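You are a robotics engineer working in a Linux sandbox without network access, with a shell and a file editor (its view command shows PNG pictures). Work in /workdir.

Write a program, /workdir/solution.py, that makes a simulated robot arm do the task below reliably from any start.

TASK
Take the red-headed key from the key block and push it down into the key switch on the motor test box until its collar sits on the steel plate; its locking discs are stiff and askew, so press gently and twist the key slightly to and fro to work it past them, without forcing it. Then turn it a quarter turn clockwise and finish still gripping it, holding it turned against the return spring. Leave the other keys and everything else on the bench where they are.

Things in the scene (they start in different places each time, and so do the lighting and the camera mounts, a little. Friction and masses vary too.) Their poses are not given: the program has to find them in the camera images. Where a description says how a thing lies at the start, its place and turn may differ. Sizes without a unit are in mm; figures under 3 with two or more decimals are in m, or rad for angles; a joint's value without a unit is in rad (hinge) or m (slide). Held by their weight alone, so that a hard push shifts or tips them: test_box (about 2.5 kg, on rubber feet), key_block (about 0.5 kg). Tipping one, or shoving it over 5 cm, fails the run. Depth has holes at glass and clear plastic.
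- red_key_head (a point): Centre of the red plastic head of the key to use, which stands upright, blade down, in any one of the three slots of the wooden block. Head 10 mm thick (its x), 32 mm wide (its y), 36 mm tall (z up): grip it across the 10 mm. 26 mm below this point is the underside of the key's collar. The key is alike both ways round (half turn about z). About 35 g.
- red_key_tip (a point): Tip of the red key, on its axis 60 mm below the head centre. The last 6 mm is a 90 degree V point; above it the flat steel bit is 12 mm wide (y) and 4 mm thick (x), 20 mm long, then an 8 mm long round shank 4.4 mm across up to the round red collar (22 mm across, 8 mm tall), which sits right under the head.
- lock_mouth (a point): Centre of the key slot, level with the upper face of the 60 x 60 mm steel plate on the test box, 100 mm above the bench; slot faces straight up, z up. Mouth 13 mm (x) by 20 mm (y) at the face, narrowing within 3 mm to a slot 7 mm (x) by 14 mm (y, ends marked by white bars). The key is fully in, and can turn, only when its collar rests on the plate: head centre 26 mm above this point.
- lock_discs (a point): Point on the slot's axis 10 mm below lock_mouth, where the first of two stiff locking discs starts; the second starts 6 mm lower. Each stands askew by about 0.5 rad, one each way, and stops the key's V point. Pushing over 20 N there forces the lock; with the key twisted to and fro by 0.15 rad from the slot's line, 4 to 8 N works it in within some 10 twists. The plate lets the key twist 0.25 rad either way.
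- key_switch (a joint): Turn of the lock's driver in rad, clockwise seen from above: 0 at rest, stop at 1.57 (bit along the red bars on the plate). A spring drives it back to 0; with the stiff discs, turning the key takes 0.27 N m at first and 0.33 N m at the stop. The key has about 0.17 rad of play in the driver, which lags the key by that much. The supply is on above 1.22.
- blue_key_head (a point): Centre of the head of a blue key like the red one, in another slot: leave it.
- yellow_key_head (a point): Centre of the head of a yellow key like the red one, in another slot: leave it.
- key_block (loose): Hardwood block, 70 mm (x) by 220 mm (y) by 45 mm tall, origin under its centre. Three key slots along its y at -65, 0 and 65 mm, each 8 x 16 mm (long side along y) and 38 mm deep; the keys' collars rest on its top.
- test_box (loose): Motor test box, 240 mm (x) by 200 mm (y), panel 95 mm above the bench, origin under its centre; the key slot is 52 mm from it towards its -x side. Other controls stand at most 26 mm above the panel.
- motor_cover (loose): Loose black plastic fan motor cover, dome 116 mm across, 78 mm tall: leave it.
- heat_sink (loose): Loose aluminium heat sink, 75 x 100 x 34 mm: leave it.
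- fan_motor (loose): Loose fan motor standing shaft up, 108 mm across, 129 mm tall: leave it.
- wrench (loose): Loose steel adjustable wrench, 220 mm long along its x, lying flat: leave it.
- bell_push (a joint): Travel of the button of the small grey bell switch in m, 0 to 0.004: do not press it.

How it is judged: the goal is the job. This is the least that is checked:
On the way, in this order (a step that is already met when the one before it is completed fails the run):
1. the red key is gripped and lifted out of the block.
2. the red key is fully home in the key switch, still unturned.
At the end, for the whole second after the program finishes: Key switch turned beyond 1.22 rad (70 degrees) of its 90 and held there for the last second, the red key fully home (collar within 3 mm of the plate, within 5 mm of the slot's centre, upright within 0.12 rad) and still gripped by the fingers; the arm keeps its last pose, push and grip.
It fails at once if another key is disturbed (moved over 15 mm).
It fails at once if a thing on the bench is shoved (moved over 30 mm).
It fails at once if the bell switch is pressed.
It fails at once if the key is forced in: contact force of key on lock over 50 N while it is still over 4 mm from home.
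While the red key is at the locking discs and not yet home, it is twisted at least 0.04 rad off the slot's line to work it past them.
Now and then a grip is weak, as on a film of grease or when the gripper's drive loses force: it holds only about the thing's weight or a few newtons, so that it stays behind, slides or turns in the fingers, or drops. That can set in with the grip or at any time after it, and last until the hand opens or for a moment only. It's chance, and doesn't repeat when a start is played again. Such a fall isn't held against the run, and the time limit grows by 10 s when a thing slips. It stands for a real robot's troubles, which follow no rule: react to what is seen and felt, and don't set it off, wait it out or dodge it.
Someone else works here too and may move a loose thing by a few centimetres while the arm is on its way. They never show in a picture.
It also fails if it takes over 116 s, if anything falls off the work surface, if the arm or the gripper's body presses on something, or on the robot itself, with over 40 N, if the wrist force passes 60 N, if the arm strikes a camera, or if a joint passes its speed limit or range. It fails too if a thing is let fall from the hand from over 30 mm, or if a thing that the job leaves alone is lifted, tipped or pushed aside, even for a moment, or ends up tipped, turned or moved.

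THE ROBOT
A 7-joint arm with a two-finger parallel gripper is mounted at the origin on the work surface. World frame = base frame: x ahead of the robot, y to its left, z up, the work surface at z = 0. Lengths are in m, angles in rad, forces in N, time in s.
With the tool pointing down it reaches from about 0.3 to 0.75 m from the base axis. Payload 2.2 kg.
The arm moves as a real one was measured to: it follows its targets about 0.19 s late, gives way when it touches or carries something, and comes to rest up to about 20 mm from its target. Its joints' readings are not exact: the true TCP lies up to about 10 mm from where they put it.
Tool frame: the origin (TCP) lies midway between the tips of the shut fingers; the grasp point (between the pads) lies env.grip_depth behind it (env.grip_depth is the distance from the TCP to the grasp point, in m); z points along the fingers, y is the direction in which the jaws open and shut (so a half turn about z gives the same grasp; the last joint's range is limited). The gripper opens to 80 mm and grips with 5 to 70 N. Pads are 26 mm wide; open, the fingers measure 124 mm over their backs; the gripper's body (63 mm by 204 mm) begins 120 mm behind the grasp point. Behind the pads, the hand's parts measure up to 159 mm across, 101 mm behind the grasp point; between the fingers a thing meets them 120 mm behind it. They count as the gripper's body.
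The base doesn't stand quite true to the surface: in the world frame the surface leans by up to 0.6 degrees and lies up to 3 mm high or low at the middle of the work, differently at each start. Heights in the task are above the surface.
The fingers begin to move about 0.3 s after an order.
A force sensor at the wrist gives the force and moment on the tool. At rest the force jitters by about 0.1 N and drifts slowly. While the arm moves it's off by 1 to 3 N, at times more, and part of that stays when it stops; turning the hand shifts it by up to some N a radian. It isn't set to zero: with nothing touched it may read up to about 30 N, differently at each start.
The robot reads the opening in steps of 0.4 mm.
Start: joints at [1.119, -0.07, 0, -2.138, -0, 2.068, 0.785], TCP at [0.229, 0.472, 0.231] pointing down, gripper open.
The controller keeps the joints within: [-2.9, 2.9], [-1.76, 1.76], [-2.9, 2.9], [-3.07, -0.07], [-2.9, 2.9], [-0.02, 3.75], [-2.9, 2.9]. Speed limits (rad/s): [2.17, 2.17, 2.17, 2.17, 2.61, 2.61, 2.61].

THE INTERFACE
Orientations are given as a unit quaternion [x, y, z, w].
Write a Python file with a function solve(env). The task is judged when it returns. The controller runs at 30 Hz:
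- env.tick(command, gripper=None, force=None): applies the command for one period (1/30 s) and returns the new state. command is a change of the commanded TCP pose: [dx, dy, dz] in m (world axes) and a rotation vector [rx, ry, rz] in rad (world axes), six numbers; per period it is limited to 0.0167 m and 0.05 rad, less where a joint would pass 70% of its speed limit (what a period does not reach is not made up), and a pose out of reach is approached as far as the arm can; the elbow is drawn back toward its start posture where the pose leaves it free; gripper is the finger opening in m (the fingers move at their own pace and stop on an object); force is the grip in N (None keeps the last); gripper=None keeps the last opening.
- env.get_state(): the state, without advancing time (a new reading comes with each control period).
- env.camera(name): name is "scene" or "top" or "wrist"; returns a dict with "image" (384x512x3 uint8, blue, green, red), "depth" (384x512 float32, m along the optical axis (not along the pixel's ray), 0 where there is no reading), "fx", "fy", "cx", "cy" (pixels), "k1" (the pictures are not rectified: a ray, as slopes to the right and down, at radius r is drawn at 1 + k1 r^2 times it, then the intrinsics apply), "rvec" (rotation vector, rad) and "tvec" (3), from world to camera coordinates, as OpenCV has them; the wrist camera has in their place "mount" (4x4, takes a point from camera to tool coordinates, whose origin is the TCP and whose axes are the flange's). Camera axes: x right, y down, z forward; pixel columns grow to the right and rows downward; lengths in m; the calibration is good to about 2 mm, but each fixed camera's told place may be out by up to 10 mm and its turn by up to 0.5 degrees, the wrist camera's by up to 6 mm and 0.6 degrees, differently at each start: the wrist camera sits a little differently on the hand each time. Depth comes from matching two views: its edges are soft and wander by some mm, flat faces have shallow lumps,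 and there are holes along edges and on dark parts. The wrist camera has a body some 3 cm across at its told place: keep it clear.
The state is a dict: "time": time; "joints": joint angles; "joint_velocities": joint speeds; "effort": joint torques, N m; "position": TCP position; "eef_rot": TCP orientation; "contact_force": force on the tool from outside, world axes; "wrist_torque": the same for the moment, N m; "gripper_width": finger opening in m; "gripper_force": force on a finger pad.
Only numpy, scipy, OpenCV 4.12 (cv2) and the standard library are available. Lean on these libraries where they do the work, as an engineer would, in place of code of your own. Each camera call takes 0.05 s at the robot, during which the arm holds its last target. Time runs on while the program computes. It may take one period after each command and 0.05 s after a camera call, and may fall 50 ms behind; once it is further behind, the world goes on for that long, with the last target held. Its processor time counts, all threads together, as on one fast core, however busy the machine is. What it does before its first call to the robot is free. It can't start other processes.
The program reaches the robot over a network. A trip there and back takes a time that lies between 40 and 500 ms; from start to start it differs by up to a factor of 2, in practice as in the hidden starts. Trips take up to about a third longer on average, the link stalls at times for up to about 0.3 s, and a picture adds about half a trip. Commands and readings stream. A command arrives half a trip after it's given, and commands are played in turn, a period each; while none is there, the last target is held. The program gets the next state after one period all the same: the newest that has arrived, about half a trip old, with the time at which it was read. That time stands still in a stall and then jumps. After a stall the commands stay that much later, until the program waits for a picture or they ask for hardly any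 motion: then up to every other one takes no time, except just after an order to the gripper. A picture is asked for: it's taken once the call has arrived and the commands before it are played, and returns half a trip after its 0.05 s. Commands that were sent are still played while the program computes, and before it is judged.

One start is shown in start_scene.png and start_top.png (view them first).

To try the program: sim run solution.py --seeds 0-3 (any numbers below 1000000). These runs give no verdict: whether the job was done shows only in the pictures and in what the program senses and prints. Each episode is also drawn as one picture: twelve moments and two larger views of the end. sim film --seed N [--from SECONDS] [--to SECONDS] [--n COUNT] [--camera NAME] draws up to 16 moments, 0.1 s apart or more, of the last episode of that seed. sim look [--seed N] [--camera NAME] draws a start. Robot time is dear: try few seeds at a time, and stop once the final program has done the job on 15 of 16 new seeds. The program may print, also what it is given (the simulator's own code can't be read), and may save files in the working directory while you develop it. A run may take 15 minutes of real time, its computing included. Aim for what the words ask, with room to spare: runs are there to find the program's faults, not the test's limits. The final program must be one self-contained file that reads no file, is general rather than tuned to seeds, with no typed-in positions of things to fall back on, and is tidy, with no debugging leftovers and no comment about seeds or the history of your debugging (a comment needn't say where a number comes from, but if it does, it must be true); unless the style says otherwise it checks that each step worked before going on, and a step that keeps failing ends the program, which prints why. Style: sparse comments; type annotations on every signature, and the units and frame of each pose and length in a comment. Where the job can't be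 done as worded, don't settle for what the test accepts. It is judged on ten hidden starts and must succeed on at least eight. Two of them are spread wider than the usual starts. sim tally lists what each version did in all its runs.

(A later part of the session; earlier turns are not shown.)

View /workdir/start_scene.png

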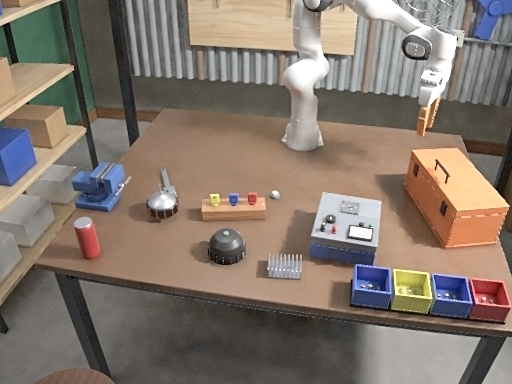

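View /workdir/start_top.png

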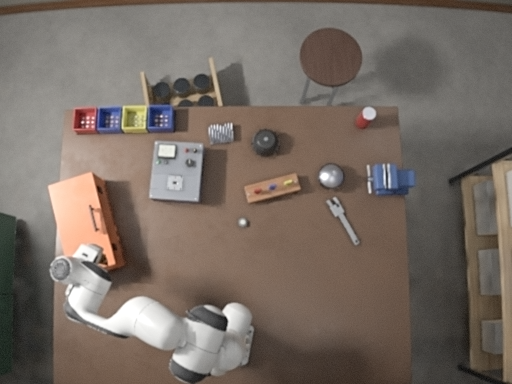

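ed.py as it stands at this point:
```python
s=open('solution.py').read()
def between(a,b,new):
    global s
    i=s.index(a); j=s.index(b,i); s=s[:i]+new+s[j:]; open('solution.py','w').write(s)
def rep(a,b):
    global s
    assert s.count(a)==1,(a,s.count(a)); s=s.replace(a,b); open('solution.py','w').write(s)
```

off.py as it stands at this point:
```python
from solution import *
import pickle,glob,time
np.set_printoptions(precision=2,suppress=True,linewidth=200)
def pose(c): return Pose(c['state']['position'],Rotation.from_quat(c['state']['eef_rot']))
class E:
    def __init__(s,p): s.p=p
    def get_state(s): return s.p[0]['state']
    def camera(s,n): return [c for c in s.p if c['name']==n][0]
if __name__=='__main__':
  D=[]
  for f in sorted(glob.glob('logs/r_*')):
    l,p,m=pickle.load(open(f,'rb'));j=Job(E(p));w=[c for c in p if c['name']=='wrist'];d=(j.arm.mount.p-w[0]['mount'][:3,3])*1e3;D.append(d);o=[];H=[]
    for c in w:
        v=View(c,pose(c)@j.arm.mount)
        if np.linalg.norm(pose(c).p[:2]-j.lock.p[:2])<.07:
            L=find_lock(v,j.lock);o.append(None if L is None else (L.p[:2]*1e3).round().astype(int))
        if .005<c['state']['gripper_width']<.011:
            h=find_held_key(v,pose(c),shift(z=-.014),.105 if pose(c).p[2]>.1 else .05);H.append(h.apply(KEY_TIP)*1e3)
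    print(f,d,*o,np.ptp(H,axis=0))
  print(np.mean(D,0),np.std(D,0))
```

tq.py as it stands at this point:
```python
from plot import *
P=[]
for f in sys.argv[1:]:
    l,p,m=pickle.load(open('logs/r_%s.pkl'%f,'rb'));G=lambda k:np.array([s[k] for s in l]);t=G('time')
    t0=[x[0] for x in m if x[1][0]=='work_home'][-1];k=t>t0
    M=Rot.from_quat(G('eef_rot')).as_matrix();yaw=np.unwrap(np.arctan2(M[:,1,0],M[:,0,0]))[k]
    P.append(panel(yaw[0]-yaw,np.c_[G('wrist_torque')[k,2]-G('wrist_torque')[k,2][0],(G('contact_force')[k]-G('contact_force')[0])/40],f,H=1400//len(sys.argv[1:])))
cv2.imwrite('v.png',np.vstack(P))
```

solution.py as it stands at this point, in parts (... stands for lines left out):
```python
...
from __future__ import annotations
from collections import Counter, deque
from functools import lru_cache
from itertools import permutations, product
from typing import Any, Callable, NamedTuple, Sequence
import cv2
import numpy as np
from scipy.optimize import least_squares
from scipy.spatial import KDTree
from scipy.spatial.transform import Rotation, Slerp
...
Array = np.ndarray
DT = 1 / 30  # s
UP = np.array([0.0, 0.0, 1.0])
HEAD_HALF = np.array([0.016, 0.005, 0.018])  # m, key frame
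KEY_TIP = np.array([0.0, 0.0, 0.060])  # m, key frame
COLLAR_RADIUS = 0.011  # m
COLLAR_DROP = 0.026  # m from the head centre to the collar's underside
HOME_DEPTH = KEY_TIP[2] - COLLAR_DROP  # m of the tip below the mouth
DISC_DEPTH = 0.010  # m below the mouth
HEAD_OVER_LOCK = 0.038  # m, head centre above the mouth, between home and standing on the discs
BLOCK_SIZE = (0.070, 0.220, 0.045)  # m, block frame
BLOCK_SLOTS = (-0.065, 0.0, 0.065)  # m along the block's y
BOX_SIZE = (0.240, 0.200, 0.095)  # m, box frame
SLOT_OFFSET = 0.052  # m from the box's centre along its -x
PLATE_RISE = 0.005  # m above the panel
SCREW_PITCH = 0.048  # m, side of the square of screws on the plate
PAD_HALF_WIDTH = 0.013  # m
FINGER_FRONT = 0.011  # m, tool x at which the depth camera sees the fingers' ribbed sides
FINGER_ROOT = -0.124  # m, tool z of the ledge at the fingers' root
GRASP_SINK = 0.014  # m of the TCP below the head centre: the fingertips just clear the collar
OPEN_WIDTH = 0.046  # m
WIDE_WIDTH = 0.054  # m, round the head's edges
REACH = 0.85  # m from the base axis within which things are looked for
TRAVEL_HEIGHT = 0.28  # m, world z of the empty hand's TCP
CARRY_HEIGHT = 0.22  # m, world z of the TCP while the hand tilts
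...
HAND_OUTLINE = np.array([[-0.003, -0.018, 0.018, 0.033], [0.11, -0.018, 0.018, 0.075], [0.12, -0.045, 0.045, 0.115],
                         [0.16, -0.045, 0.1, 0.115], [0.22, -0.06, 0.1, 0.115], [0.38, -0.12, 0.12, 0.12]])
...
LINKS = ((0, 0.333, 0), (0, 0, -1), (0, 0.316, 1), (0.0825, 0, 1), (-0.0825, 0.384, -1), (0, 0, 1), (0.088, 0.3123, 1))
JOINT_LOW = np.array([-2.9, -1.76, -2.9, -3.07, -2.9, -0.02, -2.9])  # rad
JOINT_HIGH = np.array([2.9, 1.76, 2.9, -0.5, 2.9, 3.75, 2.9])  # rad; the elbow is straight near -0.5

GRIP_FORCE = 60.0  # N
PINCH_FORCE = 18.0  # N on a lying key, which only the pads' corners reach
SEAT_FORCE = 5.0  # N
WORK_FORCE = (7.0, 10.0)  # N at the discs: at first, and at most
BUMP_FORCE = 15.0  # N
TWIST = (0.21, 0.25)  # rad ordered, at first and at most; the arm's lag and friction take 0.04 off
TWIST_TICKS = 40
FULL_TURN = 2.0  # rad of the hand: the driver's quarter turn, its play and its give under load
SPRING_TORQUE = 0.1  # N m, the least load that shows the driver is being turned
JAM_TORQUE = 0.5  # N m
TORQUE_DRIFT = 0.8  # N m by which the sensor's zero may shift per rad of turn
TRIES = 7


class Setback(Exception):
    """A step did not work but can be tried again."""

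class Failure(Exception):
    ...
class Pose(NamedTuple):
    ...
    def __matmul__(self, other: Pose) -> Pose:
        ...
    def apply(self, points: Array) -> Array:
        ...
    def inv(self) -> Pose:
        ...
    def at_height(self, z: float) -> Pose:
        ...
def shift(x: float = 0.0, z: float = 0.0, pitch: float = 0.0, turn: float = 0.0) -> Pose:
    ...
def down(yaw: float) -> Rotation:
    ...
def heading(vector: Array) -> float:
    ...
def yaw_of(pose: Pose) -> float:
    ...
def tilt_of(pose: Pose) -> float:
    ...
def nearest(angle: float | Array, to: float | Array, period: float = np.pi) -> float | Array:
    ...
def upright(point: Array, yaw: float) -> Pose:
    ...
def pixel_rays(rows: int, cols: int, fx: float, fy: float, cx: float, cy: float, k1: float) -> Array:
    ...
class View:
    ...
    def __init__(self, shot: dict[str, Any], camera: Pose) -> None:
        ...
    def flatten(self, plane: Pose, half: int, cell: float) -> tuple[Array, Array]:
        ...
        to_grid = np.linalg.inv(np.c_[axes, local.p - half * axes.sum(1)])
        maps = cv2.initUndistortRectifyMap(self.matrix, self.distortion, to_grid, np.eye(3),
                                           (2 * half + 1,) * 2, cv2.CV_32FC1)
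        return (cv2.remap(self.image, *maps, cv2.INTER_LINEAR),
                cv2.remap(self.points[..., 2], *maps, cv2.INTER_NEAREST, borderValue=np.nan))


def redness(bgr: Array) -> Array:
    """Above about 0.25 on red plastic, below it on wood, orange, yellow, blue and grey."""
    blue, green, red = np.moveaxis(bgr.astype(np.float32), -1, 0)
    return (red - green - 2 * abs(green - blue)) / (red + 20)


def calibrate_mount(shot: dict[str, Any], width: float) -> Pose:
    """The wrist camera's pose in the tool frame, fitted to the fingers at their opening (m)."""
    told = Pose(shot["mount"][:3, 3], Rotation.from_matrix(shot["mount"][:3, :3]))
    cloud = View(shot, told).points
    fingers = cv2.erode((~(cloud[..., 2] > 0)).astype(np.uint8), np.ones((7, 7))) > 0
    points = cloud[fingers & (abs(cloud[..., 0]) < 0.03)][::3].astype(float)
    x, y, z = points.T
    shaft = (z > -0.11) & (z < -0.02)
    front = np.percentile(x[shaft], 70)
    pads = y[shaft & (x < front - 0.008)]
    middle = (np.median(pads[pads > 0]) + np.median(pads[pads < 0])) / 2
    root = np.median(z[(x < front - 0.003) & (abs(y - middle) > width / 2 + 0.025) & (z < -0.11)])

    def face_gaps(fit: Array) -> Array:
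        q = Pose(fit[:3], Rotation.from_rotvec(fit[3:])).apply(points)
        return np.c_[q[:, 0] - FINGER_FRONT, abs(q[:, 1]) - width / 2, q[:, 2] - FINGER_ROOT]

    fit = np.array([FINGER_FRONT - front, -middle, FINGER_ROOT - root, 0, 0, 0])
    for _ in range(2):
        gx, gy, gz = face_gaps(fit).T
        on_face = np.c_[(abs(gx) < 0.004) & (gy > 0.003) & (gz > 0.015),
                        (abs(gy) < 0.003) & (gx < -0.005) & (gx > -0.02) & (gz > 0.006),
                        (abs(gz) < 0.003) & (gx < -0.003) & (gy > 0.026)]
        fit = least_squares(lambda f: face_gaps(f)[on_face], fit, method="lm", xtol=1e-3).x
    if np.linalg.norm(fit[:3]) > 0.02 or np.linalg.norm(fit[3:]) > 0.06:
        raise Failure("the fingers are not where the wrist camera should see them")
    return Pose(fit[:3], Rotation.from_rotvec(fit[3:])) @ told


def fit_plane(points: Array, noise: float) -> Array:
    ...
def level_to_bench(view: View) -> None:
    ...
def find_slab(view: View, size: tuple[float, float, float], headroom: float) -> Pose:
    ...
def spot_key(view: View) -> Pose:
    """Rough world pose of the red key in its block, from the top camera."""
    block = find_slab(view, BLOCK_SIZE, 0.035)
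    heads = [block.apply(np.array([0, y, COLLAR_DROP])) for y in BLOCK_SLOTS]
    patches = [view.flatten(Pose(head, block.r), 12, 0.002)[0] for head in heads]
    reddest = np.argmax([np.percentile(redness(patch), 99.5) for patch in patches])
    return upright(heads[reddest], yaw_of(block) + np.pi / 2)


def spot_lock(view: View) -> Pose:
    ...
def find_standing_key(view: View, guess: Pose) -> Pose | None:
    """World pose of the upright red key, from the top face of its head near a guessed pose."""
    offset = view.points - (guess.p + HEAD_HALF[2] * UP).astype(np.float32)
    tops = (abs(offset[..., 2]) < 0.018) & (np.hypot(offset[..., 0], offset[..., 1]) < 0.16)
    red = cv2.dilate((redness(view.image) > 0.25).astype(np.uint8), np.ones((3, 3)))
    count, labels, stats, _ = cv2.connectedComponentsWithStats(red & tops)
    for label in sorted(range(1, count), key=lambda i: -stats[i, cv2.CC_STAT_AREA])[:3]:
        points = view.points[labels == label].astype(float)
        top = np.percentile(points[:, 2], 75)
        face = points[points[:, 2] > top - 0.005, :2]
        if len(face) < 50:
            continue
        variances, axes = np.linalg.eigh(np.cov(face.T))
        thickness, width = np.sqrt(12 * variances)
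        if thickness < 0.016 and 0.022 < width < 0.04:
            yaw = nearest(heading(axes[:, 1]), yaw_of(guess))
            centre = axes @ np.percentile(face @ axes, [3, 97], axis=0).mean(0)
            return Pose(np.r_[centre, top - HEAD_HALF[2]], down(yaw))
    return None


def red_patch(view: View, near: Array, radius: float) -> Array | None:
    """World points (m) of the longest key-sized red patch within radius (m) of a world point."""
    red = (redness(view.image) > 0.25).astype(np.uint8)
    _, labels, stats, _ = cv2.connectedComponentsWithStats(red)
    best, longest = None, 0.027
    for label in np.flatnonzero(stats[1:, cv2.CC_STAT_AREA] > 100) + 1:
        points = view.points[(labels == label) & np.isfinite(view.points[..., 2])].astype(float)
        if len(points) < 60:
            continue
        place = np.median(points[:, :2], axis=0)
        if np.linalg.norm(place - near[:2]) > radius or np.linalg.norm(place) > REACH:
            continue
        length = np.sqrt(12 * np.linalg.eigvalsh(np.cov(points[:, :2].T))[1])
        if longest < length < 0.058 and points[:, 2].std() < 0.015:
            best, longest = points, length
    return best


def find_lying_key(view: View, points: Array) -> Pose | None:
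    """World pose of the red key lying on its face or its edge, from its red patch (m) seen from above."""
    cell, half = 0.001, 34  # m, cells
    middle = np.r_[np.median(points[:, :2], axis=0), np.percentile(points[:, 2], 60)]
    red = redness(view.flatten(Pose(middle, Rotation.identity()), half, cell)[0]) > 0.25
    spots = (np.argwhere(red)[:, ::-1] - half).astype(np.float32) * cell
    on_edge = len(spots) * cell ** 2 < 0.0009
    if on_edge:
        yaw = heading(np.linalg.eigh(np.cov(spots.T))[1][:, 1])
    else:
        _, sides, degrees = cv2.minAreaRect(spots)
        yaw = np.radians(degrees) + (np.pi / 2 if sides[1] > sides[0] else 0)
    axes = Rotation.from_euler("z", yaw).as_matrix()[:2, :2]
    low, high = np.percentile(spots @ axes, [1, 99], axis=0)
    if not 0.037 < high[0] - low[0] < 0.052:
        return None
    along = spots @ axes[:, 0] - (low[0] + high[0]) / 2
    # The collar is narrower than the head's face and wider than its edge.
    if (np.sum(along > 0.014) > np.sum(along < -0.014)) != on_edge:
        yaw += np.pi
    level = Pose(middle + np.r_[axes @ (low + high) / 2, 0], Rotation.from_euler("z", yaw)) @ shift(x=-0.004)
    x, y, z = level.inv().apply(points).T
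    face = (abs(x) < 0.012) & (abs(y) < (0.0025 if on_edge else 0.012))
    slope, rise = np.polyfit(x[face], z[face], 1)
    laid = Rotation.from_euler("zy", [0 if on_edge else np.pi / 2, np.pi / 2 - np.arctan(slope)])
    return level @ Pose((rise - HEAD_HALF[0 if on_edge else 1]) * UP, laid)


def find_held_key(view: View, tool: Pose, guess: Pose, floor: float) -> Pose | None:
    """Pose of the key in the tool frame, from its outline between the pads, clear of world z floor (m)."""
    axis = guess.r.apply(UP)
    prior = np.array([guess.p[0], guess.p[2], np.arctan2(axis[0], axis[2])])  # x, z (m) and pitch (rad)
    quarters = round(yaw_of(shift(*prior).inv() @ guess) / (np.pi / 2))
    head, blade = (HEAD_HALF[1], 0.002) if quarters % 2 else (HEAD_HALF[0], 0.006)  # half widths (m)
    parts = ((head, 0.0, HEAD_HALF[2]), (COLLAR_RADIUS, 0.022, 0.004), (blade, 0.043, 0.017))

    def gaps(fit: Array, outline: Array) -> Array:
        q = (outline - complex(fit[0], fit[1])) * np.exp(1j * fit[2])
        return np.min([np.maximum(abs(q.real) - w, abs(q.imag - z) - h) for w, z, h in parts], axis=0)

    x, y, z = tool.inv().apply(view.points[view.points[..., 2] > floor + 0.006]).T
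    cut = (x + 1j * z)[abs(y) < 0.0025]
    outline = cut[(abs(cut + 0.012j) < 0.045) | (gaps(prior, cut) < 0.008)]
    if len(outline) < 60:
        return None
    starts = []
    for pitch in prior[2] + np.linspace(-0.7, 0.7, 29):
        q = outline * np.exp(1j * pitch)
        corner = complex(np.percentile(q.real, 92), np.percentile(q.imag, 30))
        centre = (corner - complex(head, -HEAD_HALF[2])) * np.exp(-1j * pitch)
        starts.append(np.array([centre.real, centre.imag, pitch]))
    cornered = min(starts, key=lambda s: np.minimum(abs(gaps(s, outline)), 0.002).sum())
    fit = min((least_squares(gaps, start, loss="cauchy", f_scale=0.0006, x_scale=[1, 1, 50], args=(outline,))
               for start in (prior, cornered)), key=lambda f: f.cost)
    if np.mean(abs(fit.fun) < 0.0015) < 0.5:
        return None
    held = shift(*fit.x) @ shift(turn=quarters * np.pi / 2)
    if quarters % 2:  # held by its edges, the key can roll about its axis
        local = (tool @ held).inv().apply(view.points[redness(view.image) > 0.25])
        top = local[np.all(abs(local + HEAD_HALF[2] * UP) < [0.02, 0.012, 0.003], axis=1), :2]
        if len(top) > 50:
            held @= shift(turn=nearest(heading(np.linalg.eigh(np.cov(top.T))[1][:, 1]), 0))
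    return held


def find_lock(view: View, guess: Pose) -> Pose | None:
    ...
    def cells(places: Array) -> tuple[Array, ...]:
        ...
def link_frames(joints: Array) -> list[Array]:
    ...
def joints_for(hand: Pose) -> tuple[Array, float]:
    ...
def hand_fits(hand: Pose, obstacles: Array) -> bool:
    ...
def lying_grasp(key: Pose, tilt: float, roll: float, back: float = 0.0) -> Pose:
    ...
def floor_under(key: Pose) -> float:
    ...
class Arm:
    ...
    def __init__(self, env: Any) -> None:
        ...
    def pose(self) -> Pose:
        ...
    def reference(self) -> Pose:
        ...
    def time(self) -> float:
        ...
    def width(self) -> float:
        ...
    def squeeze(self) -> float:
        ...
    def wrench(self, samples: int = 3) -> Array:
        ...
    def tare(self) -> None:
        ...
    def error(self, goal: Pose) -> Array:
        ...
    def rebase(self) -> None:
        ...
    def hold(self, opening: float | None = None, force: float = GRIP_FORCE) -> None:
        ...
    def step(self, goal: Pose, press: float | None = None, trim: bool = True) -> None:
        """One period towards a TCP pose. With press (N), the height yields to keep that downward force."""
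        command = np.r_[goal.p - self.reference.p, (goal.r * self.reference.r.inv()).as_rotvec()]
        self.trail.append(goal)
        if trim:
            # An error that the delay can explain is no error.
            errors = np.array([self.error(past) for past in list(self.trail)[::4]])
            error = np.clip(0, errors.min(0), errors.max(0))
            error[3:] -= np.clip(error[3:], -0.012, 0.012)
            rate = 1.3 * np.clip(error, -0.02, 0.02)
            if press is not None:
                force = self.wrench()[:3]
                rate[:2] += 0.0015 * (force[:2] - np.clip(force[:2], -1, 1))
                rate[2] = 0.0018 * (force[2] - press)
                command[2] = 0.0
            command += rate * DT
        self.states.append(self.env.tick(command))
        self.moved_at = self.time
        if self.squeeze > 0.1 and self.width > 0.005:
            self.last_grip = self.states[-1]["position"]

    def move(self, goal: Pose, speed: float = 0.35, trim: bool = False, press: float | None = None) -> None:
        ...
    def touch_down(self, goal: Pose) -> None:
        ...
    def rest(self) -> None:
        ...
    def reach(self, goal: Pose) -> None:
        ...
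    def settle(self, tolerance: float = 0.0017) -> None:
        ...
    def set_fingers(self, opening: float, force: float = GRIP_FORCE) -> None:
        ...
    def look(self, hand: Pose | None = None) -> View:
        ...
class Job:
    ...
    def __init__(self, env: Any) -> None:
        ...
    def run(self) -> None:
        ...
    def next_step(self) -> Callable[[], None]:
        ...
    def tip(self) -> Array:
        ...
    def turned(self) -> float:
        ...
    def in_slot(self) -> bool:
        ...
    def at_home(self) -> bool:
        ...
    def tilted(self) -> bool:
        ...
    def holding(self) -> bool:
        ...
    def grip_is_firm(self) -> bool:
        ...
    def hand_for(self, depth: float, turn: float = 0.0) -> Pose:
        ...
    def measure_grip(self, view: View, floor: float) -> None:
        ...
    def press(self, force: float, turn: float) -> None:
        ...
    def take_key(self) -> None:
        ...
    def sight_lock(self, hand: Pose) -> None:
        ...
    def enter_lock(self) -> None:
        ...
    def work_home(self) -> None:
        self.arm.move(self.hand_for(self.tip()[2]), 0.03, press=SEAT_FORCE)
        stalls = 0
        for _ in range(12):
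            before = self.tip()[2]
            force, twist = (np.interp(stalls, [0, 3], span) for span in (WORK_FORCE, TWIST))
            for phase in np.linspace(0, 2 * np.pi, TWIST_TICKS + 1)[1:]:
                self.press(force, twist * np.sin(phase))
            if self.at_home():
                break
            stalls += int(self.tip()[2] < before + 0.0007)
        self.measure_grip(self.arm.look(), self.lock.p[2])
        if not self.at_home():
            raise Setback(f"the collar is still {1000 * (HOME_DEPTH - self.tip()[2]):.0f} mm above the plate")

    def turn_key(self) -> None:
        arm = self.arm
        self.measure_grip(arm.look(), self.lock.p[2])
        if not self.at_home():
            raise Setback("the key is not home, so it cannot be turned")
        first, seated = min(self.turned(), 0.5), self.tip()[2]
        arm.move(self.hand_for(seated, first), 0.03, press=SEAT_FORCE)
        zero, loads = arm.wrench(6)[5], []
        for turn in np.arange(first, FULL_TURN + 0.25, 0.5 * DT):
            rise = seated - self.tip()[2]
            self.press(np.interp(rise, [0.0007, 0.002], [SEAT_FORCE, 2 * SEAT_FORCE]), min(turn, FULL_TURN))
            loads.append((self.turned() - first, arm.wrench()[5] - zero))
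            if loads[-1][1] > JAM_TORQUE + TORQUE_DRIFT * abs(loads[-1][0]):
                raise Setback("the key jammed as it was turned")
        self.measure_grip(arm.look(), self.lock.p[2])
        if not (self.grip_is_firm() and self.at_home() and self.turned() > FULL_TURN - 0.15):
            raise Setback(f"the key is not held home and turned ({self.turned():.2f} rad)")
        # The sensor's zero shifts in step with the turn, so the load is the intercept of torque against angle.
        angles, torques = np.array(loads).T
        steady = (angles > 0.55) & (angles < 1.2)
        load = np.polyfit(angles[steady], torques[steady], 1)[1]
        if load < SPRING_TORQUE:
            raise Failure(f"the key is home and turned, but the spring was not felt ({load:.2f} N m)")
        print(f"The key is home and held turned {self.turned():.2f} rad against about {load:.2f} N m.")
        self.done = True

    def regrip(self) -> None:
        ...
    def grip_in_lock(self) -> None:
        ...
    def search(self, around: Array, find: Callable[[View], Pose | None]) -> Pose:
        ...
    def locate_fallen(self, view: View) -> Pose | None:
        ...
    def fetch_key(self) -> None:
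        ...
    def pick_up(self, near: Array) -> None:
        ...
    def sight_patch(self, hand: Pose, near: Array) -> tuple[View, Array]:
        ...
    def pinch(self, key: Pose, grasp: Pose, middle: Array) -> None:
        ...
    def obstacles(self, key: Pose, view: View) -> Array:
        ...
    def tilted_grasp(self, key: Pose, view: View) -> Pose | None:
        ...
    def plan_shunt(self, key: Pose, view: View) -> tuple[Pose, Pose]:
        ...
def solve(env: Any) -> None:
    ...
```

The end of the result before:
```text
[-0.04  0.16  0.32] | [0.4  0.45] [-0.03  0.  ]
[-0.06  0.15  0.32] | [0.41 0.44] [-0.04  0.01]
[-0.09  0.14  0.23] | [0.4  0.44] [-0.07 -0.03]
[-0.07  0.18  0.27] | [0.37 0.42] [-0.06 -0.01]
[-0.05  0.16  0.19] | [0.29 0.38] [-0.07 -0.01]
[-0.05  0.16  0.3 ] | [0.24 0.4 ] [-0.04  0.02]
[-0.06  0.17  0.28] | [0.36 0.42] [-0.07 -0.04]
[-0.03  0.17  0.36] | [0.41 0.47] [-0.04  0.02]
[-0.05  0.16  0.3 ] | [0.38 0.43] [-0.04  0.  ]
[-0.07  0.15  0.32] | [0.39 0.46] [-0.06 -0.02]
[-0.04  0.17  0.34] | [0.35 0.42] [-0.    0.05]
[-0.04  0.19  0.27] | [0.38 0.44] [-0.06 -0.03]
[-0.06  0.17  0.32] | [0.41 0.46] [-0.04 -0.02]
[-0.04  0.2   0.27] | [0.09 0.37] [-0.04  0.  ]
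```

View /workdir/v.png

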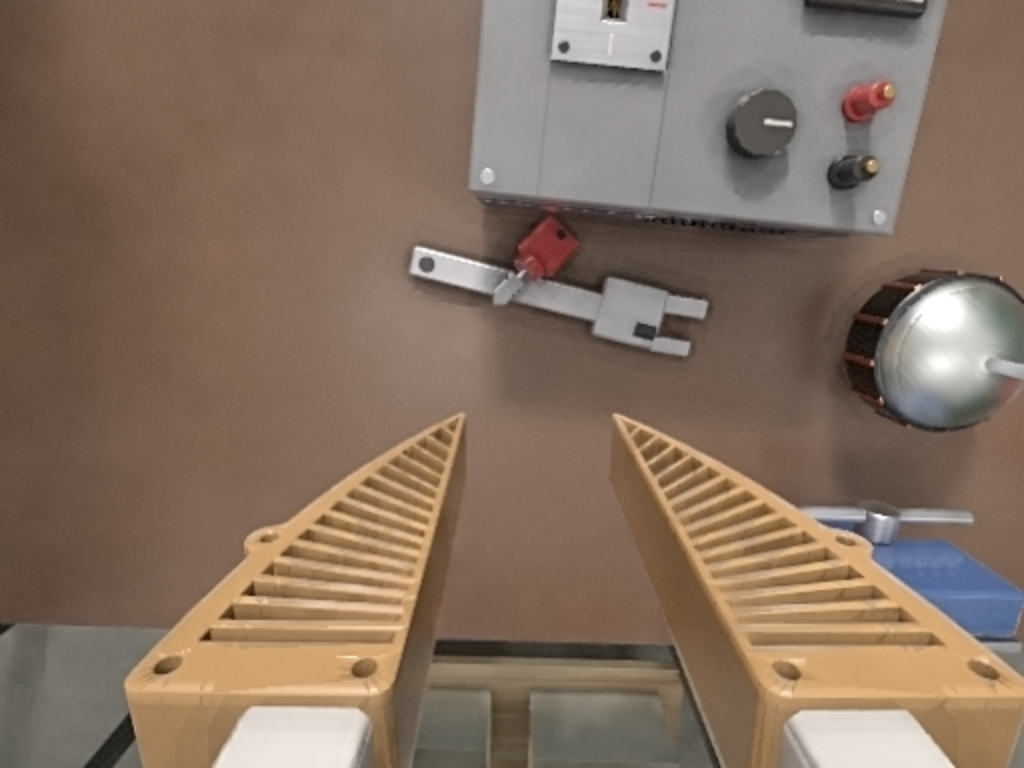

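```bash
cd /workdir; python3 - <<'E'
import ed,re
from ed import *
between("def redness(","def calibrate_mount",'''def is_red(image: Array) -> Array:
    """Mask of red plastic, as against wood, orange, yellow, blue and grey."""
    blue, green, red = cv2.split(image.astype(np.float32))
    return red - green - 2 * abs(green - blue) > 0.2 * (red + 20)


''')
between("    patches = [view.flatten","    return upright(heads",'''    patches = [cv2.cvtColor(view.flatten(Pose(head, block.r), 12, 0.002)[0], cv2.COLOR_BGR2LAB) for head in heads]
    reddest = np.argmax([np.percentile(patch[..., 1], [2, 98]).sum() for patch in patches])
''')
rep("(redness(view.image) > 0.25).astype(np.uint8), np.ones","is_red(view.image).astype(np.uint8), np.ones")
rep("""    red = (redness(view.image) > 0.25).astype(np.uint8)
    _, labels, stats, _ = cv2.connectedComponentsWithStats(red)""","""    _, labels, stats, _ = cv2.connectedComponentsWithStats(is_red(view.image).astype(np.uint8))""")
rep("redness(view.flatten(Pose(middle, Rotation.identity()), half, cell)[0]) > 0.25","is_red(view.flatten(Pose(middle, Rotation.identity()), half, cell)[0])")
rep("redness(view.image) > 0.25]","is_red(view.image)]")
E
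grep -n redness solution.py; awk 'length>120{print FILENAME": "FNR}' solution.py; OMP_NUM_THREADS=1 python3 - <<'E'
import inspect
from off import *
exec(inspect.getsource(spot_key).replace("    reddest =","    print(np.sort([np.percentile(patch[...,1],[2,98]).sum() for patch in patches]),end=' | ')\n    reddest ="))
for f in sorted(glob.glob('logs/r_*')):
    p=pickle.load(open(f,'rb'))[1];shot=E(p).camera('top');view = View(shot, Pose(shot["tvec"], Rotation.from_rotvec(shot["rvec"])).inv());level_to_bench(view);g=spot_key(view)
    j=Job(E(p));print((find_standing_key(View(p[2],pose(p[2])@j.arm.mount),g).p-g.p)*1e3)
E
cat solution.py wrap.txt > dev.py; sim run dev.py --seeds 100-105 | grep -v -e find_ -e spot_ -e drawn
```

```text
[271.   276.   296.52] | [11.68  2.06  4.31]
[268. 273. 294.] | [-0.87  1.47 -0.64]
[267. 274. 288.] | [1.87 6.01 3.49]
[265.48 277.   291.  ] | [18.81  2.95 -1.79]
[270. 274. 288.] | [-5.19 -6.36 -0.77]
[267. 273. 288.] | [-0.53 -3.91  1.2 ]
[270. 275. 292.] | [-14.03  -9.85   0.93]
[267. 278. 299.] | [-6.27 -2.05  3.33]
[267. 274. 292.] | [-14.12 -15.1    1.27]
[263. 276. 298.] | [2.03 4.39 2.57]
[266. 277. 293.] | [  8.13 -28.82   3.45]
[267. 278. 294.] | [  7.22 -11.44   3.87]
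[269.   280.   300.52] | [ 0.36 -8.04  4.03]
[266. 276. 288.] | [ -0.02 -10.53   1.67]
seed 100: ran (42.52 s, 0.86 s of it while the program computed)
  peaks (forces smoothed over 0.04 s; joint_speed as a share of its limit): {'wrist_N': 13.92, 'joint_speed': 0.35}
  printed:
    16.4 take_key | tip [-445.7   31.4   73.7] turn 0.22 F [-0.31  0.43 -0.1  -0.04] w 7.8 f 60
    26.8 enter_lock | tip [ 0.5 -0.1 15.4] turn 0.00 F [-0.79  0.62  2.    0.  ] w 7.8 f 60
    34.6 work_home | tip [-0.3 -0.8 34.4] turn -0.01 F [-2.33  0.76  9.85 -0.03] w 7.8 f 60
    41.0 The key is home and held turned 2.02 rad against about 0.27 N m.
    41.0 turn_key | tip [ 0.1 -1.4 34.4] turn 2.02 F [-2.26  0.23  5.23  0.53] w 7.8 f 60
    logs/r_153062.pkl END dF [-1.8  0.4  5. ] dT [0.   0.4  0.46] w 0.0078119999999999995 60.05411088466644
seed 101: ran (42.52 s, 0.79 s of it while the program computed)
  peaks (forces smoothed over 0.04 s; joint_speed as a share of its limit): {'wrist_N': 15.17, 'joint_speed': 0.37}
  printed:
    16.0 take_key | tip [-525.4 -112.6   75.9] turn 0.18 F [-1.54  0.18 -0.3   0.32] w 7.8 f 60
    28.2 enter_lock | tip [ 0.  -0.4 15.9] turn 0.00 F [-0.4  -0.48  2.17  0.01] w 7.8 f 60
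    34.8 work_home | tip [ 1.6 -0.2 34.8] turn -0.01 F [-3.73 -0.74 10.6   0.07] w 7.8 f 60
    41.1 turn_key | tip [-0.1  0.1 34.6] turn 1.98 F [ 0.05 -0.49  4.53  0.44] w 7.8 f 60
    41.1 Stopped: the key is home and turned, but the spring was not felt (-0.07 N m)
    logs/r_285639.pkl END dF [-0.7 -0.8  4.1] dT [0.01 0.27 0.81] w 0.0078119999999999995 60.0634440779686
seed 102: ran (54.97 s, 0.87 s of it while the program computed)
  peaks (forces smoothed over 0.04 s; joint_speed as a share of its limit): {'wrist_N': 10.71, 'joint_speed': 0.34}; upsets: ['test_box was moved 26 mm at 29.4 s']
  printed:
    17.4 take_key | tip [-485.2  207.2   89.7] turn -0.05 F [0.04 0.29 0.12 0.02] w 45.0 f 0
    17.4 take_key: the grip did not hold the key
    26.5 take_key | tip [-486.7  211.3   75.5] turn -0.07 F [-0.99 -0.01 -0.42  0.03] w 7.1 f 60
    37.9 enter_lock | tip [ 0.1  0.2 14.9] turn 0.00 F [-0.77 -0.55  2.12  0.01] w 7.1 f 60
    47.2 work_home | tip [-0.5 -0.7 34.4] turn -0.01 F [-1.9   0.94  8.28  0.02] w 7.1 f 60
    53.4 The key is home and held turned 1.98 rad against about 0.23 N m.
    53.4 turn_key | tip [ 0.4 -1.9 34.2] turn 1.98 F [-1.78  1.86  4.69  0.35] w 7.1 f 60
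    logs/r_273132.pkl END dF [-2.2  1.8  4.2] dT [0.52 0.58 0.37] w 0.007068 60.222278237342834
seed 103: ran (39.16 s, 0.88 s of it while the program computed)
  peaks (forces smoothed over 0.04 s; joint_speed as a share of its limit): {'wrist_N': 14.72, 'joint_speed': 0.44}; upsets: ['test_box was moved 18 mm at 16.5 s']
  printed:
    13.8 take_key | tip [471.4  96.1  74.3] turn -0.37 F [-0.63  0.12 -0.47 -0.03] w 7.8 f 60
    23.9 enter_lock | tip [-0.2  0.5 15.8] turn -0.00 F [-0.62  0.14  2.33  0.01] w 7.8 f 60
    31.7 work_home | tip [-0.3  0.1 35.1] turn -0.02 F [-0.12  1.92  9.22  0.02] w 7.8 f 60
    37.7 The key is home and held turned 1.97 rad against about 0.25 N m.
    37.7 turn_key | tip [ 0.   0.  34.9] turn 1.97 F [-1.52 -0.3   5.58  0.42] w 7.8 f 60
    logs/r_534389.pkl END dF [-1.7  0.1  5.1] dT [-0.43  0.93  0.41] w 0.0078119999999999995 60.060455203056335
seed 104: ran (41.16 s, 0.9 s of it while the program computed)
  peaks (forces smoothed over 0.04 s; joint_speed as a share of its limit): {'wrist_N': 13.58, 'joint_speed': 0.47}
  printed:
    13.7 take_key | tip [315.7 232.7  72.7] turn -0.33 F [-0.37  0.01 -0.56 -0.11] w 7.8 f 60
    24.4 enter_lock | tip [ 0.1  0.8 15.5] turn 0.01 F [0.07 0.01 2.12 0.01] w 7.8 f 60
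    33.6 work_home | tip [ 1.1  0.3 34.5] turn -0.01 F [ 0.22  0.09  7.85 -0.01] w 7.8 f 60
    39.7 The key is home and held turned 1.99 rad against about 0.25 N m.
    39.7 turn_key | tip [-0.2  0.9 34.5] turn 1.99 F [-0.13 -1.23  5.38  0.56] w 7.8 f 60
    logs/r_600603.pkl END dF [-0.4 -1.2  5.1] dT [-0.43  0.16  0.47] w 0.0078119999999999995 60.04898875951767
seed 105: ran (44.32 s, 0.89 s of it while the program computed)
  peaks (forces smoothed over 0.04 s; joint_speed as a share of its limit): {'wrist_N': 12.84, 'joint_speed': 0.39}; upsets: ['test_box was moved 29 mm at 18.7 s']
  printed:
    13.4 take_key | tip [569.3 -40.6  71.4] turn 0.07 F [-0.27 -0.84 -0.55 -0.02] w 7.8 f 60
    26.1 enter_lock | tip [ 0.4  0.5 15.8] turn -0.00 F [0.02 0.17 2.23 0.01] w 7.8 f 60
    36.5 work_home | tip [-0.2 -0.1 34.8] turn -0.01 F [ 2.88 -1.35  5.6  -0.04] w 7.8 f 60
    42.8 The key is home and held turned 1.97 rad against about 0.26 N m.
    42.8 turn_key | tip [ 1.1  0.1 34.7] turn 1.97 F [ 0.07 -0.63  5.3   0.66] w 7.8 f 60
    logs/r_944721.pkl END dF [-0.2 -0.8  4.7] dT [-0.72  0.49  0.61] w 0.0078119999999999995 60.0833335518837
6 run
```

```bash
cd /workdir; python3 tq.py 285639 944721 153062 405551; cat > pk.py <<'E'
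import pickle,sys,numpy as np
for f in sys.argv[1:]:
    l,p,m=pickle.load(open('logs/r_%s.pkl'%f,'rb'));G=lambda k:np.array([s[k] for s in l]);t=G('time');z=G('position')[:,2];F=G('contact_force')
    t0=[x[0] for x in m if x[1][0]=='enter_lock'][-1];t1=[x[0] for x in m if x[1][0]=='work_home'][-1];F=F-F[(t>t0-3)&(t<t0-2)].mean(0);k=(t>t0)&(t<t1);zh=z[k][-1];n=np.linalg.norm(F,axis=1)
    g=G('gripper_force');w=G('gripper_width');weak=t[1:][(g[:-1]>40)&(g[1:]<40)]
    print(f,'discs %.1f (z %.1f) home %.1f'%(n[k&(z>zh+.003)].max(),F[k&(z>zh+.003),2].max(),n[k&(z<zh+.003)].max()),'force lost at',weak.round(1))
E
python3 pk.py 153062 285639 273132 534389 600603 944721; python3 -c "
import pickle
for x in pickle.load(open('logs/r_273132.pkl','rb'))[2][:14]: print(round(x[0],1),*x[1])"; python3 plot.py 285639 27 36 v2.png
```

View /workdir/v.png

```text
153062 discs 11.5 (z 10.6) home 14.4 force lost at []
285639 discs 11.1 (z 10.1) home 16.2 force lost at []
273132 discs 9.9 (z 9.2) home 11.2 force lost at [16.]
534389 discs 10.2 (z 9.5) home 15.5 force lost at []
600603 discs 14.2 (z 12.8) home 11.7 force lost at []
944721 discs 13.3 (z 13.1) home 6.7 force lost at []
1.3    spot_key [ 696. -204.   71.] yaw 1.571 pitch 0.000
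1.6    spot_lock [482. 264. 100.] yaw 1.571 pitch 0.000
8.2    find_standing_key [ 683.5 -220.1   71. ] yaw 1.582 pitch 0.000
10.3    find_standing_key [ 683.7 -219.1   71.3] yaw 1.622 pitch 0.000
17.4 take_key | tip [-485.2  207.2   89.7] turn -0.05 F [0.04 0.29 0.12 0.02] w 45.0 f 0
17.4 take_key: the grip did not hold the key
19.5    find_standing_key [ 687.3 -220.4   71.3] yaw 1.625 pitch 0.000
21.4    find_standing_key [ 687.4 -219.2   71.3] yaw 1.627 pitch 0.000
26.5    find_held_key [ -1.2   0.  -13. ] yaw 0.000 pitch -0.015
26.5 take_key | tip [-486.7  211.3   75.5] turn -0.07 F [-0.99 -0.01 -0.42  0.03] w 7.1 f 60
31.2    find_lock [452.8 255.5 102.4] yaw 1.524 pitch 0.000
31.2    find_held_key [ -1.7   0.  -13. ] yaw 0.000 pitch -0.012
33.4    find_lock [451.6 256.6 102.8] yaw 1.524 pitch 0.000
33.4    find_held_key [ -1.2   0.  -13. ] yaw 0.000 pitch -0.003
```

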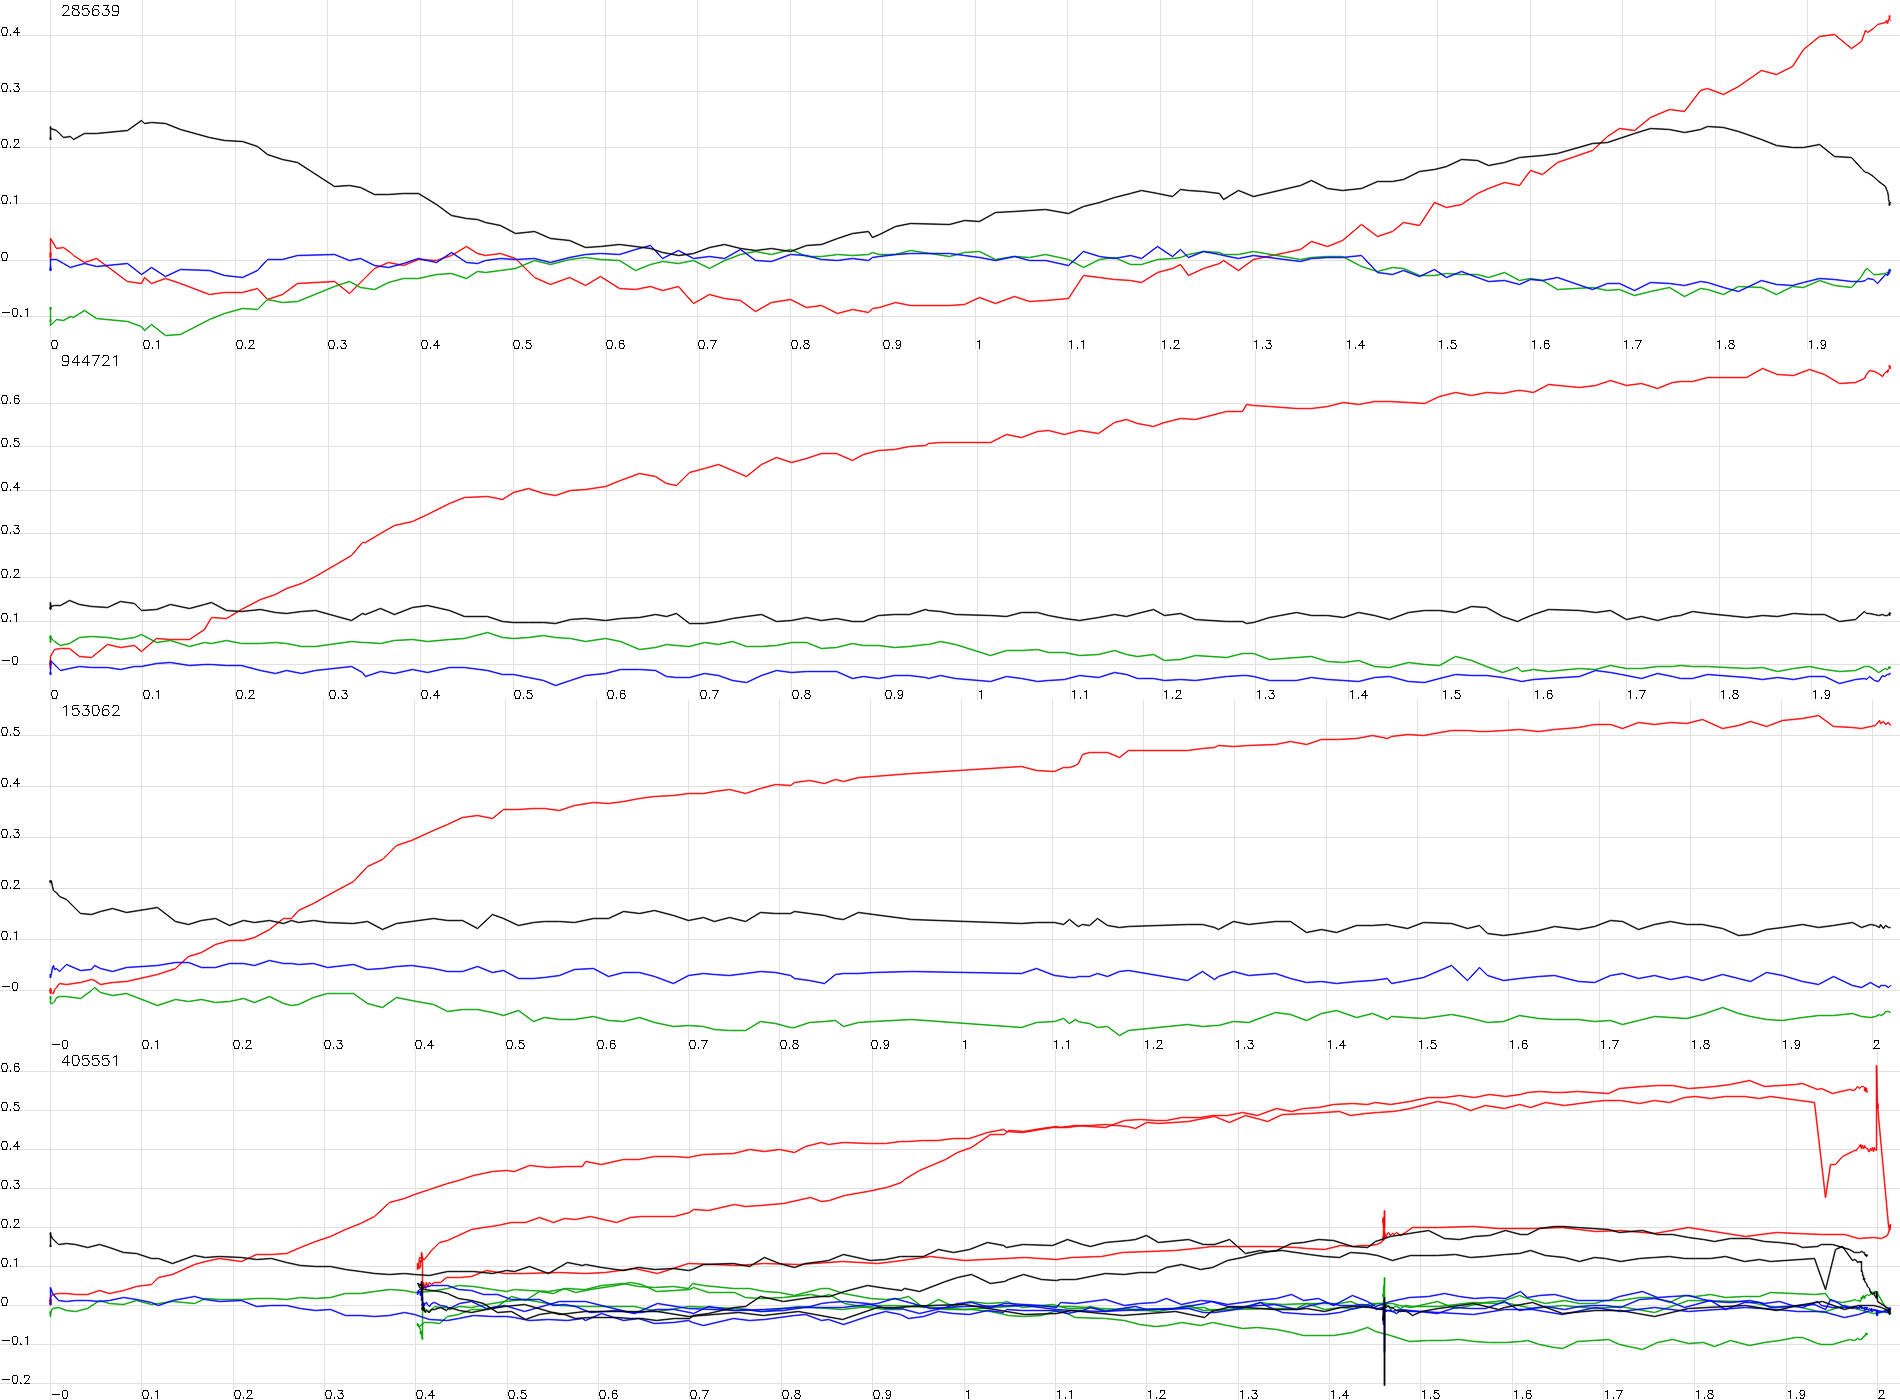

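```bash
cd /workdir; python3 - <<'E'
from ed import *
rep("                rate[2] = 0.0018 * (force[2] - press)\n","                rate[2] = np.interp(force[2], [1, 3], [0.0017, 0.0009]) * (force[2] - press)\n")
rep("WORK_FORCE = (7.0, 10.0)","WORK_FORCE = (7.0, 10.5)")
rep("            force, twist = (np.interp(stalls, [0, 3], span) for span in (WORK_FORCE, TWIST))\n","            twist, force = np.interp(stalls, [0, 2], TWIST), np.interp(stalls, [1, 7], WORK_FORCE)\n")
rep("for _ in range(12):","for _ in range(16):")
rep("SPRING_TORQUE = 0.1  # N m, the least load that shows the driver is being turned\n","")
rep("TORQUE_DRIFT = 0.8","TORQUE_DRIFT = 1.0")
rep("zero, loads = arm.wrench(6)[5], []","zero = arm.wrench(6)[5]")
rep("""            loads.append((self.turned() - first, arm.wrench()[5] - zero))
            if loads[-1][1] > JAM_TORQUE + TORQUE_DRIFT * abs(loads[-1][0]):
""","""            if arm.wrench()[5] - zero > JAM_TORQUE + TORQUE_DRIFT * abs(self.turned() - first):
""")
between("        # The sensor's zero shifts in step","        self.done = True",'''        print(f"The key is home and held turned by {self.turned():.2f} rad.")
''')
E
cat > ver.py <<'E'
from off import *
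import sys,re
txt=open(sys.argv[1]).read()
for seed,f in re.findall(r'seed (\d+): .*?logs/r_(\d+)',txt,re.S):
    l,p,m=pickle.load(open('logs/r_%s.pkl'%f,'rb'));G=lambda k:np.array([s[k] for s in l]);t=G('time');z=G('position')[:,2];F=G('contact_force')
    try:
        t0=[x[0] for x in m if x[1][0]=='enter_lock'][-1];t1=[x[0] for x in m if x[1][0]=='work_home'][-1]
    except IndexError: print(seed,'never home');continue
    F=F-F[(t>t0-3)&(t<t0-2)].mean(0);k=(t>t0)&(t<t1);zh=z[k][-1];g=G('gripper_force');weak=t[1:][(g[:-1]>40)&(g[1:]<40)]
    M=Rotation.from_quat(G('eef_rot')).as_matrix();yaw=np.unwrap(np.arctan2(M[:,1,0],M[:,0,0]));a=yaw[k][0]-yaw;u=t>t1
    load=np.linalg.lstsq(np.c_[np.interp(a[u],[0,.2,.48],[0,.2,1]),np.vander(a[u],4)],G('wrist_torque')[u,2],rcond=None)[0][0]
    j=Job(E(p));c=p[-1];v=View(c,pose(c)@j.arm.mount);L=find_lock(v,Pose(np.r_[pose(c).p[:2],.1],j.lock.r));h=find_held_key(v,pose(c),shift(z=-.014),L.p[2]);K=L.inv()@pose(c)@h
    print(seed,'t %.0f discF %.1f twist %.2f..%.2f for %.0fs | collar'%(t[-1],F[k&(z>zh+.003),2].max(),a[k].min(),a[k].max(),t1-t0),K.apply(.026*UP)*1e3,'tilt %.3f turn %.2f load %.2f'%(np.arccos(K.r.apply(UP)[2]),yaw_of(K),load),'force lost',weak.round(1))
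E
cat solution.py wrap.txt > dev.py; sim run dev.py --seeds 200-207 > b1.txt; grep -v -e find_ -e spot_ -e drawn -e '| tip' -e END b1.txt; python3 ver.py b1.txt
```

```text
seed 200: ran (62.09 s, 0.93 s of it while the program computed)
  peaks (forces smoothed over 0.04 s; joint_speed as a share of its limit): {'wrist_N': 8.8, 'joint_speed': 0.36}
  printed:
    45.4 turn_key: the grip has gone weak
    60.6 The key is home and held turned by 1.99 rad.
seed 201: ran (42.88 s, 0.88 s of it while the program computed)
  peaks (forces smoothed over 0.04 s; joint_speed as a share of its limit): {'wrist_N': 10.61, 'joint_speed': 0.38}
  printed:
    41.4 The key is home and held turned by 1.98 rad.
seed 202: ran (43.17 s, 0.89 s of it while the program computed)
  peaks (forces smoothed over 0.04 s; joint_speed as a share of its limit): {'wrist_N': 11.21, 'joint_speed': 0.35}
  printed:
    41.7 The key is home and held turned by 1.97 rad.
seed 203: ran (42.32 s, 0.93 s of it while the program computed)
  peaks (forces smoothed over 0.04 s; joint_speed as a share of its limit): {'wrist_N': 10.42, 'joint_speed': 0.44}; upsets: ['test_box was moved 23 mm at 20.4 s']
  printed:
    40.9 The key is home and held turned by 1.98 rad.
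seed 204: ran (42.68 s, 0.85 s of it while the program computed)
  peaks (forces smoothed over 0.04 s; joint_speed as a share of its limit): {'wrist_N': 12.23, 'joint_speed': 0.46}
  printed:
    41.2 The key is home and held turned by 1.97 rad.
seed 205: ran (39.08 s, 0.84 s of it while the program computed)
  peaks (forces smoothed over 0.04 s; joint_speed as a share of its limit): {'wrist_N': 9.98, 'joint_speed': 0.46}; upsets: ['test_box was moved 21 mm at 17.3 s']
  printed:
    37.6 The key is home and held turned by 1.98 rad.
seed 206: ran (44.03 s, 0.83 s of it while the program computed)
  peaks (forces smoothed over 0.04 s; joint_speed as a share of its limit): {'wrist_N': 9.3, 'joint_speed': 0.47}; upsets: ['test_box was moved 22 mm at 21.2 s']
  printed:
    42.6 The key is home and held turned by 1.97 rad.
seed 207: ran (40.93 s, 0.88 s of it while the program computed)
  peaks (forces smoothed over 0.04 s; joint_speed as a share of its limit): {'wrist_N': 10.2, 'joint_speed': 0.46}; upsets: ['test_box was moved 16 mm at 15.5 s']
  printed:
    39.5 The key is home and held turned by 1.99 rad.
8 run
200 t 60 discF 9.1 twist -0.18..0.20 for 9s | collar [0.71 0.44 0.18] tilt 0.012 turn 1.99 load 0.33 force lost [18.  36.7 45.4]
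201 t 41 discF 11.2 twist -0.16..0.18 for 8s | collar [ 0.09 -0.06  0.  ] tilt 0.015 turn 1.99 load 0.27 force lost []
202 t 41 discF 8.5 twist -0.17..0.19 for 9s | collar [0.09 0.03 0.09] tilt 0.011 turn 1.96 load 0.25 force lost []
203 t 40 discF 8.8 twist -0.20..0.18 for 8s | collar [0.06 0.33 0.1 ] tilt 0.020 turn 1.97 load 0.22 force lost []
204 t 41 discF 10.0 twist -0.20..0.22 for 11s | collar [-0.16 -0.61  0.36] tilt 0.021 turn 1.97 load 0.28 force lost []
205 t 37 discF 8.2 twist -0.16..0.18 for 6s | collar [ 0.64 -0.96  0.04] tilt 0.012 turn 1.98 load 0.27 force lost []
206 t 42 discF 9.4 twist -0.17..0.18 for 8s | collar [ 0.37  0.67 -0.32] tilt 0.016 turn 1.97 load 0.24 force lost []
207 t 39 discF 9.7 twist -0.19..0.21 for 10s | collar [ 0.53 -1.28  0.44] tilt 0.014 turn 1.99 load 0.29 force lost []
```

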